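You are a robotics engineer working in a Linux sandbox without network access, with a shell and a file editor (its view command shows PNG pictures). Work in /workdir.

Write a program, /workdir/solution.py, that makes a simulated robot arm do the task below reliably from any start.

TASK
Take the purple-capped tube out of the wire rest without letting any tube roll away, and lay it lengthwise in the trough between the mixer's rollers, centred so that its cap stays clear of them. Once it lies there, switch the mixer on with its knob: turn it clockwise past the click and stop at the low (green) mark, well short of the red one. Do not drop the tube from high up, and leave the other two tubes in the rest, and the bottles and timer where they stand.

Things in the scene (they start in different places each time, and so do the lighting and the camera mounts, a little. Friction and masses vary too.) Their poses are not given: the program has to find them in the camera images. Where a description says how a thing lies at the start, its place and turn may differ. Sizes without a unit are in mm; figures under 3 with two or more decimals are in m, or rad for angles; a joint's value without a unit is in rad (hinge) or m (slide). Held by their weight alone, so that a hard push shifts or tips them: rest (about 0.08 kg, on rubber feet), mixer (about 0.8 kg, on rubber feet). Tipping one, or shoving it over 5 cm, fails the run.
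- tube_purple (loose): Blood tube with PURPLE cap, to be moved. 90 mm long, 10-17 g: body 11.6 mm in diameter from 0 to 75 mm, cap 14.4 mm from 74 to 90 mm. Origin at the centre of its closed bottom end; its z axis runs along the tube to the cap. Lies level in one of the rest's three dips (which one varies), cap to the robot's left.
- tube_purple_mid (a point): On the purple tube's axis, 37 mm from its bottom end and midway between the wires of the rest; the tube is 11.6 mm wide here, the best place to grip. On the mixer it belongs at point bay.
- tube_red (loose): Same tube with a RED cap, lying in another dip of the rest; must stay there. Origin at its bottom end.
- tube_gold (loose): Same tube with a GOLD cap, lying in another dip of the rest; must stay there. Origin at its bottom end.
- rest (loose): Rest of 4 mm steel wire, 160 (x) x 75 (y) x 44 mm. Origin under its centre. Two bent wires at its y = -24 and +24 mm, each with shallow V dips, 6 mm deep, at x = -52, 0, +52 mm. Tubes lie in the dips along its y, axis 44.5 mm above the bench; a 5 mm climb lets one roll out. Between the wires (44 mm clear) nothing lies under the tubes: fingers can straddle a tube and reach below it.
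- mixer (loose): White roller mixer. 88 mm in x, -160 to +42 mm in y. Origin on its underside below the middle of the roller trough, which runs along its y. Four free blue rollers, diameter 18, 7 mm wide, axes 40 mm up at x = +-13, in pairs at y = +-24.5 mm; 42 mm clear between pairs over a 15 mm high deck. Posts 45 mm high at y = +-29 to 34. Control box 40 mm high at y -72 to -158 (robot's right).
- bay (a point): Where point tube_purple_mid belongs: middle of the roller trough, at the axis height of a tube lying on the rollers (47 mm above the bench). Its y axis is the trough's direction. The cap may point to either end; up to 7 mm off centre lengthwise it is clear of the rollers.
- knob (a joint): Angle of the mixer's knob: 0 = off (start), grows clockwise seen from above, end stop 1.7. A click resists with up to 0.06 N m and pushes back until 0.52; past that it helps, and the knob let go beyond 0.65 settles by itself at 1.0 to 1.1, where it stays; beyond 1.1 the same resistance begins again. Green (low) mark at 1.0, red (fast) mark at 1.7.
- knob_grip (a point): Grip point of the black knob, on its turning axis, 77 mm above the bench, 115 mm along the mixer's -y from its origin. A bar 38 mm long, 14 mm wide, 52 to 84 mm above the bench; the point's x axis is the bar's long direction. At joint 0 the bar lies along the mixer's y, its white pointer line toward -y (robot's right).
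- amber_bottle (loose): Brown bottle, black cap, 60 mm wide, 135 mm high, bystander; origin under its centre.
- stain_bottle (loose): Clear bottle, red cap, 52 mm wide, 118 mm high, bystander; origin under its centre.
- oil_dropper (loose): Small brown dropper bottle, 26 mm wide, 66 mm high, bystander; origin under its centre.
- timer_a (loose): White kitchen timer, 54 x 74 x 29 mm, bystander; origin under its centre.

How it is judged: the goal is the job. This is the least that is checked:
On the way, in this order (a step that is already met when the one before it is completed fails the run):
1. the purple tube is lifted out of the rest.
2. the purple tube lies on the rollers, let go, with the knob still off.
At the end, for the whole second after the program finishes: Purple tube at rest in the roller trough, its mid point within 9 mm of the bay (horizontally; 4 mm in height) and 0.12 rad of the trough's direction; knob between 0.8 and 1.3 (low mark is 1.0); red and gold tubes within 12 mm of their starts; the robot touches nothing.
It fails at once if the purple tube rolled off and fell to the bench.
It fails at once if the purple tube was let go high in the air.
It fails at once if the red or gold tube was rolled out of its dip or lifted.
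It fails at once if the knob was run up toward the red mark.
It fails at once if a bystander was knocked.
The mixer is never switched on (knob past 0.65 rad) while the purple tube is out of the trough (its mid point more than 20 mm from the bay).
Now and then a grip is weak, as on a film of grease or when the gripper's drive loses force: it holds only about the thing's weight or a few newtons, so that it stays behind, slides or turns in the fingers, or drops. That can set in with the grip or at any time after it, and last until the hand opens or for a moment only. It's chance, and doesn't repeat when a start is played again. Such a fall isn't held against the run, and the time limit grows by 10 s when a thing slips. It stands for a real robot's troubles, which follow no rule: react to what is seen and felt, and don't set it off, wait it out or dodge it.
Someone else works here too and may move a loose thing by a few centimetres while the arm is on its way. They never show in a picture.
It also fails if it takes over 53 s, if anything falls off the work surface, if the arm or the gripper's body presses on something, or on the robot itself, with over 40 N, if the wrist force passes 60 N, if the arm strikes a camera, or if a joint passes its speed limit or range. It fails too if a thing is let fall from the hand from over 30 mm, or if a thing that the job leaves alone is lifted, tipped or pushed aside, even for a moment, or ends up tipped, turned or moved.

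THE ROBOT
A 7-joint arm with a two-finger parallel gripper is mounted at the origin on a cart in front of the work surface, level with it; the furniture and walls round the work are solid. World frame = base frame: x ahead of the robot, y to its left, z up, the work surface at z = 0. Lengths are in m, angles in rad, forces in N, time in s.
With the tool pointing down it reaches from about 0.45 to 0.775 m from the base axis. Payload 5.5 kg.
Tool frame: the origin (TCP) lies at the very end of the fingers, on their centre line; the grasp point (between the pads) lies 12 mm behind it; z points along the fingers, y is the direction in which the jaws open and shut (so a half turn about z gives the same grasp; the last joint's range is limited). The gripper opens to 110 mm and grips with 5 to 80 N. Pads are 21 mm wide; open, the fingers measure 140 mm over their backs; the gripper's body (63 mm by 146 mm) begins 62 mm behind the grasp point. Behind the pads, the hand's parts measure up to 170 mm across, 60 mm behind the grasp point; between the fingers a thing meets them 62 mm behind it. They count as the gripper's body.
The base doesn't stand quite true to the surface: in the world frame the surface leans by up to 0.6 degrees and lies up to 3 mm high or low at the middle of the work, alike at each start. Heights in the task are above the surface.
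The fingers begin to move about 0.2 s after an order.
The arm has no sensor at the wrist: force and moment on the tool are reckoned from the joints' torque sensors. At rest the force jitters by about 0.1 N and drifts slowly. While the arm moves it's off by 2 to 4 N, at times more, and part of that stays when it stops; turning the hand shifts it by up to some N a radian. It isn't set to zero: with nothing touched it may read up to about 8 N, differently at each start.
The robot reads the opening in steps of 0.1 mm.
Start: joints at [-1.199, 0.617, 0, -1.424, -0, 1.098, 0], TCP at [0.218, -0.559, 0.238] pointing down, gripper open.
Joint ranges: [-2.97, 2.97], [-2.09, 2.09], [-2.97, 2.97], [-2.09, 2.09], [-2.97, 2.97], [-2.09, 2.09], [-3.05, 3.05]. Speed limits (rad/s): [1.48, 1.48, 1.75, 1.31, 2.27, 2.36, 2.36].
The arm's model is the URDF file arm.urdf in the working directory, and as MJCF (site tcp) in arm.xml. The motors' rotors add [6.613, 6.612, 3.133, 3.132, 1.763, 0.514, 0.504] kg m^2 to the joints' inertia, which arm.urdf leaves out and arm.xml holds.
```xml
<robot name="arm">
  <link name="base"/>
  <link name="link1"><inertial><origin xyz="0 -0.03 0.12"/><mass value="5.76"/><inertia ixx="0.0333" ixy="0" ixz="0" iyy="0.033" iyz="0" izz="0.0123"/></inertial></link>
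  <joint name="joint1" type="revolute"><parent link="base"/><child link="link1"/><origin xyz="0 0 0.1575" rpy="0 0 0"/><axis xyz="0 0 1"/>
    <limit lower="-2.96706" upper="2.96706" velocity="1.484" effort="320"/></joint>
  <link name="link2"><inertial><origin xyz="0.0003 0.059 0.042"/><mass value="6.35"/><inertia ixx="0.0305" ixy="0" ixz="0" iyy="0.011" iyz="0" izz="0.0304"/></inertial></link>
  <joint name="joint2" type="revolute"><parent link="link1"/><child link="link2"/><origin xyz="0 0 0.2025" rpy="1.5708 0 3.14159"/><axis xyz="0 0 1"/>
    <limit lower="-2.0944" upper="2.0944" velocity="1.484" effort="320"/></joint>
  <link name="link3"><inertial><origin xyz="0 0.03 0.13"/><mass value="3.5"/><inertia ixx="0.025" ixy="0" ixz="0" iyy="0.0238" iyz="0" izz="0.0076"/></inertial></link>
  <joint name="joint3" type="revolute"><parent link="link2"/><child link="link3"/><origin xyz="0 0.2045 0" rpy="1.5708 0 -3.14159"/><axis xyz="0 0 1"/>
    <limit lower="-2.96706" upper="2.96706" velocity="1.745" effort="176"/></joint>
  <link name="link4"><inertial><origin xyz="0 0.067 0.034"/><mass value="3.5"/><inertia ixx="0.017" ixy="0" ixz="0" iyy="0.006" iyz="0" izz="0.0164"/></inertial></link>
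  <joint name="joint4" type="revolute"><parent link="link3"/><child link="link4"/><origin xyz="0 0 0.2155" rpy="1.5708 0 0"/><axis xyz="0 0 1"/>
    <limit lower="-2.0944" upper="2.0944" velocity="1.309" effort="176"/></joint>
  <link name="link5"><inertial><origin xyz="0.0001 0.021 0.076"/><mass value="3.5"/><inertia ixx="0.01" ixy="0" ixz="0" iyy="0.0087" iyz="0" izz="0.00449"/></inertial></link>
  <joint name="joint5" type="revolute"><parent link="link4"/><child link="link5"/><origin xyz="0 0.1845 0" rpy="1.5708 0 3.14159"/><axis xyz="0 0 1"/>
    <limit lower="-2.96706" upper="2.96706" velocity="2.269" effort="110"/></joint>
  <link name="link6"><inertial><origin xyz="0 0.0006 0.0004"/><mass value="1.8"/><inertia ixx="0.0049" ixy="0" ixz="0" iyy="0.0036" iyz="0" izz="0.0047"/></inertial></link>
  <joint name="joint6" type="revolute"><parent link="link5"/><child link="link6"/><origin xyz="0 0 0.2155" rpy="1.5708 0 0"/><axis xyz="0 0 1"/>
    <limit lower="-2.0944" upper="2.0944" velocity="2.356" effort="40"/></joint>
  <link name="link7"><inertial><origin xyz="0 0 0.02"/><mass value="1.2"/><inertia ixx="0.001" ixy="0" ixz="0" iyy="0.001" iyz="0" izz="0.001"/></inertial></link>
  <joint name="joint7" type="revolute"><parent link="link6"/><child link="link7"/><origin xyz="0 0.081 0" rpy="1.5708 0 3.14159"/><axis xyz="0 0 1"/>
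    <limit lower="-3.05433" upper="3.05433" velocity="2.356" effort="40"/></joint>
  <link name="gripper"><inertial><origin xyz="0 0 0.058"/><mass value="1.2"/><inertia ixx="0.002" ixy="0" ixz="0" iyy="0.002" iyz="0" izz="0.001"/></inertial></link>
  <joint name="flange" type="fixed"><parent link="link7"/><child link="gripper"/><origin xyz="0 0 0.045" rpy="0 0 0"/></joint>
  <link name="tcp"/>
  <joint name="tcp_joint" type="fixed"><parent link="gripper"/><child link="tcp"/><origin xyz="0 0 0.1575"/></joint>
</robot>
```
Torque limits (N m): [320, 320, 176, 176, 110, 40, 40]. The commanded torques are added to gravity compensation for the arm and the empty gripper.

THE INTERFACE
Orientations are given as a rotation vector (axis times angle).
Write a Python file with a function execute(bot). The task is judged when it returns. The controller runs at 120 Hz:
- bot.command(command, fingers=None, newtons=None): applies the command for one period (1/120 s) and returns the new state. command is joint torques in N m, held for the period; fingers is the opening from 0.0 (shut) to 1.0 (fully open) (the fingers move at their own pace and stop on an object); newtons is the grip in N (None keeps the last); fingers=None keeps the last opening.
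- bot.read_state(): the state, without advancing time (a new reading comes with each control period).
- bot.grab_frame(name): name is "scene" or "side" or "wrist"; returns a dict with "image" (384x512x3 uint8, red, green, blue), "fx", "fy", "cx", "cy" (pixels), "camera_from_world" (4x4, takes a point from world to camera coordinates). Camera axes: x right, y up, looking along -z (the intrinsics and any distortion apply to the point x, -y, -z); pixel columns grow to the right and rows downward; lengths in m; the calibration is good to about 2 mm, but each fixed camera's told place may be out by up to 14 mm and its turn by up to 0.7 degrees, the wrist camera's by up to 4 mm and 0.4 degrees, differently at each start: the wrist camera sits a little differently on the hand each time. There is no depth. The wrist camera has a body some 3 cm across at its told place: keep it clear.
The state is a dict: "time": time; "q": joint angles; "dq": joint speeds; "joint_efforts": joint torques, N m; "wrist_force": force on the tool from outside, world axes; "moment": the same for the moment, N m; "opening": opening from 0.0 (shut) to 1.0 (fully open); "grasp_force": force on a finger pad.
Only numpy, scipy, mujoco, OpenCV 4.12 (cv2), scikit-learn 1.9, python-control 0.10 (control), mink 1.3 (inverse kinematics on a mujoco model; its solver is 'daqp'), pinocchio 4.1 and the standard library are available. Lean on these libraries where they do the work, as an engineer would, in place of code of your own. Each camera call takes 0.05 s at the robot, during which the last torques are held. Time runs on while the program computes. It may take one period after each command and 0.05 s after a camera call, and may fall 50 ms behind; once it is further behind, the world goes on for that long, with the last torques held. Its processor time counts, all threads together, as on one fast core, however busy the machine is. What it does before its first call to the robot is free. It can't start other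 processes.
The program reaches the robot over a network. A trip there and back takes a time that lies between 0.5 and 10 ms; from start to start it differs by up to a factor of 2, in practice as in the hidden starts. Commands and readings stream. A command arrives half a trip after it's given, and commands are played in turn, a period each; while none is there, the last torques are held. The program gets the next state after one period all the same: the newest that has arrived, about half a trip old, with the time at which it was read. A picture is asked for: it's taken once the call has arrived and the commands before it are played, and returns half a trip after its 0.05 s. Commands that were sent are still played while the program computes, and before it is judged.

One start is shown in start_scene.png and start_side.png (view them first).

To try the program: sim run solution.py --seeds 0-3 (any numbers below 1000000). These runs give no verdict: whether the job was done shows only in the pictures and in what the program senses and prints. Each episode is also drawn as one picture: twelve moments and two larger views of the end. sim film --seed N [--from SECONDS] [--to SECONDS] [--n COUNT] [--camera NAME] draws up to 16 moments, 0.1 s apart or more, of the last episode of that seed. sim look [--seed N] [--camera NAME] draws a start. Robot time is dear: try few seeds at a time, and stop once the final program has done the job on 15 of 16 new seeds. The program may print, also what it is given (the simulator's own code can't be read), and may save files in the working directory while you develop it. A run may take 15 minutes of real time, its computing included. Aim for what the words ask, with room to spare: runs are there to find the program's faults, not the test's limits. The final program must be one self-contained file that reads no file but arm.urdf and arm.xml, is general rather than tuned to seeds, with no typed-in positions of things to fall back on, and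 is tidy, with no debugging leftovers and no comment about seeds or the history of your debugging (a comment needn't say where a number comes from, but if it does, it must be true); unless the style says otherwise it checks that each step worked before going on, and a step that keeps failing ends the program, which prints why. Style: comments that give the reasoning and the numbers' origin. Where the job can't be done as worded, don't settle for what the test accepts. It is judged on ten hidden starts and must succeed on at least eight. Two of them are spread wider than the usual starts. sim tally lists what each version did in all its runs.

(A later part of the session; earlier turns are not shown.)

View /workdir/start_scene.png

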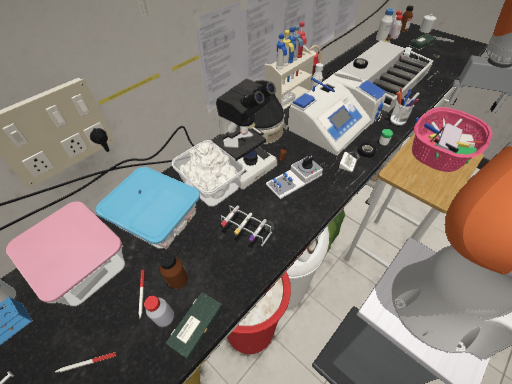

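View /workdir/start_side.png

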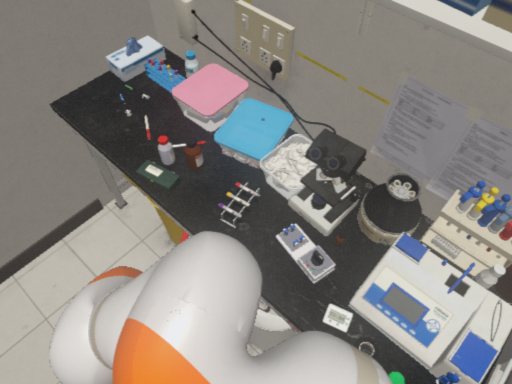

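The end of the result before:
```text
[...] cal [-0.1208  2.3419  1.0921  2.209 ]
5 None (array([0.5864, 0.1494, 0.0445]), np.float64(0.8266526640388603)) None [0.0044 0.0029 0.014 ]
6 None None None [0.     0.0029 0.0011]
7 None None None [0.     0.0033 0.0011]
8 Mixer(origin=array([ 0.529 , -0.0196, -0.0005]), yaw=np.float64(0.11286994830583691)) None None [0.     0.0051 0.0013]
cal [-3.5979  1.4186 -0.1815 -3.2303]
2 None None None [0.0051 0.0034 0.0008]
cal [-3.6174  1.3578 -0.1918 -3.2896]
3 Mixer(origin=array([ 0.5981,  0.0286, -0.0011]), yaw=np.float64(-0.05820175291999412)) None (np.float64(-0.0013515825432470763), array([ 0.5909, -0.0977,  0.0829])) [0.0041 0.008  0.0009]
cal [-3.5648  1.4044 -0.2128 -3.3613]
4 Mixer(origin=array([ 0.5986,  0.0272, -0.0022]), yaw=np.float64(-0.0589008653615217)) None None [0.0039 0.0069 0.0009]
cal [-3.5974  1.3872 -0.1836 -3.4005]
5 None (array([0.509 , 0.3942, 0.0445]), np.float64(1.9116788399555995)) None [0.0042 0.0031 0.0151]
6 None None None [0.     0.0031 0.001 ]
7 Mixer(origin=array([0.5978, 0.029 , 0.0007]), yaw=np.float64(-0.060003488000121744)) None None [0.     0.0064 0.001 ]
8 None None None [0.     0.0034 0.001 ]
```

```bash
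cd /workdir; cat > tail.py <<'E'

_execute=execute
def execute(bot):
    import pickle,time
    class B:
        F=[];L=[]
        def read_state(s): s.st=bot.read_state(); return s.st
        def command(s,t,f=None,n=None):
            f,n=HOOK(s,f,n)
            st=s.st=bot.command(t,f,n); s.L.append(np.r_[st['time'],st['q'],st['wrist_force'],st['moment'],st['opening']*110,st['grasp_force'],f*110]); return st
        def grab_frame(s,n): 
            f=bot.grab_frame(n); s.F.append(dict(f,st=s.st)); return f
    b=B(); tag='%d'%(time.time()*1000%1e8); print('tag',tag)
    global Job
    J=Job
    class Job(J):
        def look(s):
            v=J.look(s); b.F[-1].update(tool=v.tool,corr=s.correction,mixer=s.mixer and (s.mixer.origin,s.mixer.yaw)); b.job=s; return v
        def held_tube(s,v):
            t=J.held_tube(s,v); print('   held',(t.cap*1000).round(1),'depth',round(s.grip_depth*1000,1),'F',round(s.arm.state['grasp_force'],1)); return t
        def pick(s):
            print('   tube',s.tube.cap.round(4),s.tube.axis.round(3),'mixer',s.mixer.origin.round(4),round(s.mixer.yaw,3),'cal',(s.correction*1000).round(1)); J.pick(s)
    try: _execute(b)
    finally: pickle.dump((b.F,np.array(b.L)),open('data/r_%s.pkl'%tag,'wb'))
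def HOOK(s,f,n): return f,n
E
cat > sheet.py <<'E'
import pickle,sys,cv2,numpy as np
F,L=pickle.load(open('data/r_%s.pkl'%sys.argv[1],'rb'))
ims=[]
for i,f in enumerate(F):
    im=f['image'][...,::-1].copy();cv2.putText(im,'%d: %.1f'%(i,f['st']['time']),(5,20),0,.6,(0,255,255),2);ims.append(im)
if len(sys.argv)>2: ims=ims[int(sys.argv[2]):int(sys.argv[3])]
while len(ims)%4: ims.append(ims[0]*0)
cv2.imwrite('m.png',np.vstack([np.hstack(ims[i:i+4]) for i in range(0,len(ims),4)]))
E
cat solution.py tail.py > dev.py; sim run dev.py --seeds 1-2
```

```text
seed 1: ran (20.37 s)
  peaks (forces smoothed over 0.04 s; joint_speed as a share of its limit): {'wrist_N': 5.69, 'joint_speed': 0.59}
  printed:
    tag 22152459
       tube [0.509  0.394  0.0462] [-0.335  0.942  0.   ] mixer [ 0.5982  0.0282 -0.0016] -0.059 cal [-3.6  1.4 -0.2 -3.5]
       held [-44.7   0.  -11.4] depth 12.0 F 20.0
      9.2 s  tube lifted
       held [-44.2   0.   -8.7] depth 12.0 F 20.0
       held [-44.7   0.  -11.4] depth 12.0 F 20.0
     12.5 s  tube laid on the rollers
     13.9 s  tube -0.3 mm across and +0.2 mm along the trough, skew -0.001 rad
     18.9 s  knob at 1.03 rad
     18.9 s  done
seed 2: ran (21.25 s)
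  peaks (forces smoothed over 0.04 s; joint_speed as a share of its limit): {'wrist_N': 8.19, 'joint_speed': 0.7}; upsets: ['mixer was moved 19 mm at 4.9 s']
  printed:
    tag 22152446
       tube [0.5861 0.1491 0.0453] [0.681 0.732 0.   ] mixer [ 0.5129 -0.0117 -0.0023] 0.111 cal [-0.2  2.3  1.1  1.8]
       held [-44.9   0.  -12.8] depth 12.0 F 20.0
      8.4 s  tube lifted
       held [-44.2   0.  -10.1] depth 12.0 F 20.0
       held [-44.2   0.  -10.1] depth 12.0 F 20.0
       held [-44.3   0.  -10.1] depth 12.0 F 20.0
       held [-44.3   0.  -10.1] depth 12.0 F 20.0
     13.4 s  tube laid on the rollers
     14.8 s  tube -0.2 mm across and +0.6 mm along the trough, skew +0.003 rad
     19.8 s  knob at 1.04 rad
     19.8 s  done
seed 1 drawn, picture: /workdir/pics/film_5_1.png
seed 2 drawn, picture: /workdir/pics/film_5_2.png
2 run
```

```bash
cd /workdir; python sheet.py 22152446; python - <<'E'
import pickle,numpy as np
np.set_printoptions(precision=2,suppress=True,linewidth=160)
for t in ('22152459','22152446'):
    F,L=pickle.load(open('data/r_%s.pkl'%t,'rb'))
    for r in L[(L[:,0]>6)][::9]: print(r[[0,8,9,10,13,14,15,16]])
    break
E
```

View /workdir/m.png

View /workdir/pics/film_5_1.png

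```text
[ 6.01 -3.94  5.95 -2.97 -0.55 69.99  0.   70.  ]
[ 6.08 -5.85  4.9  -0.65 -0.44 69.99  0.   70.  ]
[ 6.16 -6.59  5.6  -1.59 -0.52 69.99  0.   70.  ]
[ 6.29 -6.91  6.15 -1.14 -0.64 69.99  0.   30.  ]
[ 6.37 -5.43  2.96  1.32 -0.48 69.99  0.   30.  ]
[ 6.44 -5.12  4.51  2.09 -0.44 69.99  0.   30.  ]
[ 6.52 -6.36  5.53 -1.01 -0.5  63.18  0.   30.  ]
[ 6.59 -5.94  5.52 -3.18 -0.44 40.19  0.   30.  ]
[ 6.67 -7.18  7.34 -3.18 -0.53 32.1   0.   30.  ]
[ 6.74 -6.33  5.76 -2.61 -0.48 30.43  0.   30.  ]
[ 6.82 -5.88  6.04 -0.95 -0.46 30.05  0.   30.  ]
[ 6.89 -5.87  5.73 -1.74 -0.46 30.05  0.   30.  ]
[ 7.03 -4.89  5.41 -0.25 -0.36 30.05  0.   30.  ]
[ 7.1  -6.49  4.77 -0.91 -0.55 30.05  0.   30.  ]
[ 7.17 -6.92  5.37 -1.3  -0.56 30.05  0.   30.  ]
[ 7.25 -7.4   5.74 -1.3  -0.59 30.05  0.   30.  ]
[ 7.33 -7.07  5.47 -0.58 -0.56 30.05  0.   30.  ]
[ 7.4  -5.83  5.33 -0.93 -0.48 30.05  0.   30.  ]
[ 7.47 -7.25  5.41 -1.67 -0.6  30.05  0.   30.  ]
[ 7.55 -6.75  5.37 -1.13 -0.54 30.05  0.   30.  ]
[ 7.62 -5.31  5.36 -1.91 -0.41 30.05  0.   30.  ]
[ 7.7  -5.41  5.92 -0.64 -0.42 30.05  0.   30.  ]
[ 7.78 -5.37  5.58  0.09 -0.43 30.05  0.   30.  ]
[ 7.85 -5.95  5.69 -1.03 -0.48 30.05  0.   30.  ]
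[ 7.92 -6.87  4.7  -1.37 -0.54 30.05  0.   30.  ]
[ 8.   -4.82  5.2  -0.82 -0.37 30.05  0.   30.  ]
[ 8.07 -5.8   5.79 -0.54 -0.45 30.05  0.   30.  ]
[ 8.15 -5.47  5.53  0.21 -0.43 30.05  0.    0.  ]
[ 8.22 -5.52  5.67  0.01 -0.42 30.05  0.    0.  ]
[ 8.3  -5.61  5.2   0.05 -0.44 29.41  0.    0.  ]
[ 8.38 -5.51  5.12  0.44 -0.45 11.17  6.23  0.  ]
[ 8.45 -5.87  5.61 -0.29 -0.46 11.04 20.    0.  ]
[ 8.53 -5.85  5.82 -1.02 -0.46 11.04 20.    0.  ]
[ 8.6  -6.53  6.39 -3.41 -0.51 11.04 20.    0.  ]
[ 8.68 -6.4   4.23 -3.98 -0.52 11.04 20.    0.  ]
[ 8.75 -6.63  6.47 -2.68 -0.54 11.04 20.    0.  ]
[ 8.82 -7.74  4.55 -1.33 -0.62 11.04 20.    0.  ]
[ 8.9  -6.4   4.39 -0.28 -0.53 11.04 20.    0.  ]
[ 8.97 -6.48  6.94 -0.39 -0.5  11.04 20.    0.  ]
[ 9.05 -5.36  5.59 -0.82 -0.41 11.04 20.    0.  ]
[ 9.12 -5.49  4.32 -2.35 -0.46 11.04 20.    0.  ]
[ 9.2  -5.26  4.61 -1.19 -0.43 11.04 20.    0.  ]
[ 9.34 -5.92  6.3  -1.05 -0.46 11.04 20.    0.  ]
[ 9.42 -6.4   7.29 -2.65 -0.49 11.04 20.    0.  ]
[ 9.49 -5.85  8.81 -1.6  -0.44 11.04 20.    0.  ]
[ 9.57 -6.02  7.98 -1.74 -0.45 11.04 20.    0.  ]
[ 9.64 -5.37  8.33 -2.29 -0.41 11.04 20.    0.  ]
[ 9.72 -7.9   8.78 -0.88 -0.62 11.04 20.    0.  ]
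[ 9.79 -6.36  7.63 -2.4  -0.53 11.04 20.    0.  ]
[ 9.87 -6.53  7.53 -2.04 -0.56 11.04 20.    0.  ]
[ 9.94 -5.91  6.34 -2.3  -0.53 11.04 20.    0.  ]
[10.02 -6.09  6.85 -1.47 -0.6  11.04 20.    0.  ]
[10.09 -5.84  5.92 -2.74 -0.59 11.04 20.    0.  ]
[10.17 -4.15  5.88 -1.96 -0.49 11.04 20.    0.  ]
[10.24 -5.1   4.76 -1.92 -0.6  11.04 20.    0.  ]
[10.32 -5.53  4.23 -1.01 -0.65 11.04 20.    0.  ]
[10.39 -4.12  3.72 -2.34 -0.51 11.04 20.    0.  ]
[10.47 -3.76  5.67 -2.29 -0.55 11.04 20.    0.  ]
[10.54 -5.33  4.98 -3.6  -0.64 11.04 20.    0.  ]
[10.62 -3.56  6.05 -2.91 -0.46 11.04 20.    0.  ]
[10.69 -4.11  6.69 -3.15 -0.48 11.04 20.    0.  ]
[10.77 -3.96  6.16 -2.88 -0.46 11.04 20.    0.  ]
[10.91 -4.27  4.61 -0.24 -0.52 11.04 20.    0.  ]
[10.98 -5.12  4.38  0.86 -0.54 11.04 20.    0.  ]
[11.06 -4.48  7.14 -1.37 -0.52 11.04 20.    0.  ]
[11.13 -4.79  7.54 -4.52 -0.51 11.04 20.    0.  ]
[11.21 -4.96  6.84 -4.85 -0.49 11.04 20.    0.  ]
[11.28 -5.35  3.81 -2.04 -0.52 11.04 20.    0.  ]
[11.36 -4.34  5.14 -2.77 -0.47 11.04 20.    0.  ]
[11.5  -3.61  5.49 -1.79 -0.44 11.04 20.    0.  ]
[11.57 -3.97  6.15 -1.69 -0.44 11.04 20.    0.  ]
[11.65 -4.19  5.44 -2.01 -0.46 11.04 20.    0.  ]
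[11.72 -4.53  5.87 -3.64 -0.51 11.04 20.    0.  ]
[11.8  -4.97  6.51 -2.38 -0.55 11.04 20.    0.  ]
[11.88 -4.37  5.39 -2.24 -0.48 11.04 20.    0.  ]
[11.95 -4.25  5.95 -1.97 -0.47 11.04 20.    0.  ]
[12.03 -3.85  5.55 -0.97 -0.47 11.04 20.    0.  ]
[12.1  -4.62  5.87 -1.16 -0.5  11.04 20.    0.  ]
[12.18 -4.06  6.94 -2.65 -0.48 11.04 20.    0.  ]
[12.25 -4.87  6.25 -1.09 -0.54 11.04 20.    0.  ]
[12.32 -3.92  5.25  0.54 -0.48 11.04 20.    0.  ]
[12.4  -4.9   5.88 -1.47 -0.51 11.04 20.    0.  ]
[12.47 -4.64  6.64  1.3  -0.55 11.04 20.    0.  ]
[12.55 -5.14  6.64 -0.02 -0.55 11.04 20.   30.  ]
[12.62 -5.27  7.23 -0.06 -0.58 11.04 20.   30.  ]
[12.7  -5.37  7.28  0.49 -0.6  11.04 20.   30.  ]
[12.78 -5.8   6.93  0.33 -0.63 22.73  0.   30.  ]
[12.85 -5.41  7.02  0.19 -0.61 28.51  0.   30.  ]
[12.93 -5.5   7.44 -1.86 -0.61 29.66  0.   30.  ]
[13.   -4.79  5.03 -4.73 -0.5  29.92  0.   30.  ]
[13.07 -5.21  6.68 -3.46 -0.56 30.05  0.   30.  ]
[13.15 -4.86  5.96  1.95 -0.54 30.05  0.   30.  ]
[13.22 -4.56  6.99  1.17 -0.55 30.05  0.   30.  ]
[13.3  -4.64  8.08 -3.67 -0.5  30.05  0.   70.  ]
[13.38 -5.19  8.29 -5.38 -0.45 30.05  0.   70.  ]
[13.45 -5.18  8.42 -1.67 -0.53 30.05  0.   70.  ]
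[13.53 -2.93  6.   -2.09 -0.41 36.86  0.   70.  ]
[13.6  -2.92  5.28  1.33 -0.5  59.84  0.   70.  ]
[13.68 -2.68  5.17  1.13 -0.49 67.93  0.   70.  ]
[13.75 -4.21  8.04 -2.76 -0.56 69.6   0.   70.  ]
[13.82 -3.24  8.18 -3.58 -0.49 69.86  0.   70.  ]
[13.97 -4.45  8.51 -2.98 -0.59 69.99  0.   70.  ]
[14.04 -3.55 10.76 -1.55 -0.49 69.99  0.   70.  ]
[14.12 -3.93 10.59 -1.4  -0.54 69.99  0.   70.  ]
[14.19 -2.88  9.33 -1.27 -0.45 69.99  0.   70.  ]
[14.27 -4.5   6.43 -2.56 -0.55 69.99  0.   70.  ]
[14.34 -5.05  3.02 -1.74 -0.55 69.99  0.   70.  ]
[14.42 -3.7   3.81 -2.33 -0.47 69.99  0.   70.  ]
[14.49 -4.76  5.03 -1.89 -0.57 69.99  0.   70.  ]
[14.57 -4.2   7.75 -2.03 -0.53 69.99  0.   70.  ]
[14.64 -4.    7.84 -1.39 -0.54 69.99  0.   70.  ]
[14.78 -3.69  6.55  2.99 -0.49 69.99  0.   36.  ]
[14.86 -5.12  6.15 -0.77 -0.58 69.99  0.   36.  ]
[14.93 -4.87  5.93 -3.94 -0.55 69.99  0.   36.  ]
[15.01 -3.56  4.7  -4.66 -0.42 53.04  0.   36.  ]
[15.08 -3.79  4.96 -0.82 -0.45 39.55  0.   36.  ]
[15.16 -4.69  4.79 -1.29 -0.5  36.73  0.   36.  ]
[15.23 -4.26  5.45 -1.21 -0.49 36.21  0.   36.  ]
[15.31 -4.5   6.57 -0.72 -0.54 36.08  0.   36.  ]
[15.38 -3.55  6.07 -0.74 -0.46 35.96  0.   36.  ]
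[15.46 -3.89  4.73 -0.94 -0.43 35.96  0.   36.  ]
[15.53 -4.12  7.01 -2.28 -0.53 35.96  0.   36.  ]
[15.61 -4.32  6.19 -2.84 -0.52 35.96  0.   36.  ]
[15.68 -4.47  7.54 -2.44 -0.54 35.96  0.   36.  ]
[15.76 -5.1   7.43 -1.7  -0.6  35.96  0.   36.  ]
[15.83 -5.44  6.92 -1.56 -0.63 35.96  0.    0.  ]
[15.91 -5.51  7.09 -1.29 -0.66 35.96  0.    0.  ]
[15.98 -6.17  6.91 -1.63 -0.67 35.96  0.    0.  ]
[16.06 -6.24  6.92 -1.32 -0.68 21.83  0.    0.  ]
[16.13 -5.38  6.06 -0.83 -0.66 13.87 20.    0.  ]
[16.21 -5.85  6.4  -0.81 -0.67 13.87 20.    0.  ]
[16.28 -5.22  7.01 -1.83 -0.63 13.87 20.    0.  ]
[16.36 -4.57  5.78 -1.92 -0.53 13.87 20.    0.  ]
[16.43 -3.32  6.07 -1.51 -0.45 13.87 20.    0.  ]
[16.51 -3.43  5.94 -1.83 -0.46 13.87 20.    0.  ]
[16.58 -2.07  6.42 -1.42 -0.37 13.87 20.    0.  ]
[16.66 -2.42  6.17 -1.41 -0.42 13.87 20.    0.  ]
[16.73 -1.07  6.24 -2.44 -0.36 13.87 20.    0.  ]
[16.81 -2.17  5.63 -2.89 -0.46 13.87 20.    0.  ]
[16.88  0.21  4.91 -2.91 -0.36 13.87 20.    0.  ]
[16.96  0.44  5.98 -2.73 -0.47 13.87 20.    0.  ]
[17.03  3.01  5.86 -2.03 -0.44 13.87 20.    0.  ]
[17.11  2.33  5.92 -2.65 -0.5  13.87 20.    0.  ]
[17.18  1.94  6.1  -3.7  -0.56 13.87 20.    0.  ]
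[17.26  2.57  3.32 -2.58 -0.35 13.87 20.    0.  ]
[17.33  3.32  3.81 -4.3  -0.4  13.87 20.    0.  ]
[17.41  2.96  3.27 -2.68 -0.35 13.87 20.    0.  ]
[17.48  3.9   3.62 -2.24 -0.38 13.87 20.    0.  ]
[17.56  2.76  3.68 -3.03 -0.38 13.87 20.    0.  ]
[17.63  3.34  3.75 -2.63 -0.38 13.87 20.   36.  ]
[17.71  3.15  3.81 -2.69 -0.4  13.87 20.   36.  ]
[17.78  3.29  4.12 -2.66 -0.45 13.87 20.   36.  ]
[17.86  1.51  5.88 -0.39 -0.45 20.68  0.   36.  ]
[17.93  0.83  5.68 -1.02 -0.43 32.75  0.   36.  ]
[18.01  0.6   5.49 -1.19 -0.43 35.31  0.   36.  ]
[18.08  0.41  4.77 -6.16 -0.41 35.83  0.   70.  ]
[18.16  0.74  4.76 -3.28 -0.4  35.96  0.   70.  ]
[18.23  2.26  5.14 -0.75 -0.37 37.63  0.   70.  ]
[18.31  0.37  3.08  1.51 -0.25 57.92  0.   70.  ]
[18.38  0.58  5.29  1.02 -0.42 67.55  0.   70.  ]
[18.46 -0.08  4.92 -3.99 -0.39 69.47  0.   70.  ]
[18.53  1.6   4.68 -3.21 -0.35 69.86  0.   70.  ]
[18.61  1.73  5.52 -0.27 -0.42 69.99  0.   70.  ]
[18.68  1.93  4.58 -0.03 -0.36 69.99  0.   70.  ]
[18.76  2.29  4.18 -3.16 -0.31 69.99  0.   70.  ]
[18.83  2.01  4.43 -1.96 -0.31 69.99  0.   70.  ]
[18.98  2.42  3.33 -1.24 -0.24 69.99  0.   70.  ]
[19.05  2.03  3.24 -2.26 -0.22 69.99  0.   70.  ]
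```

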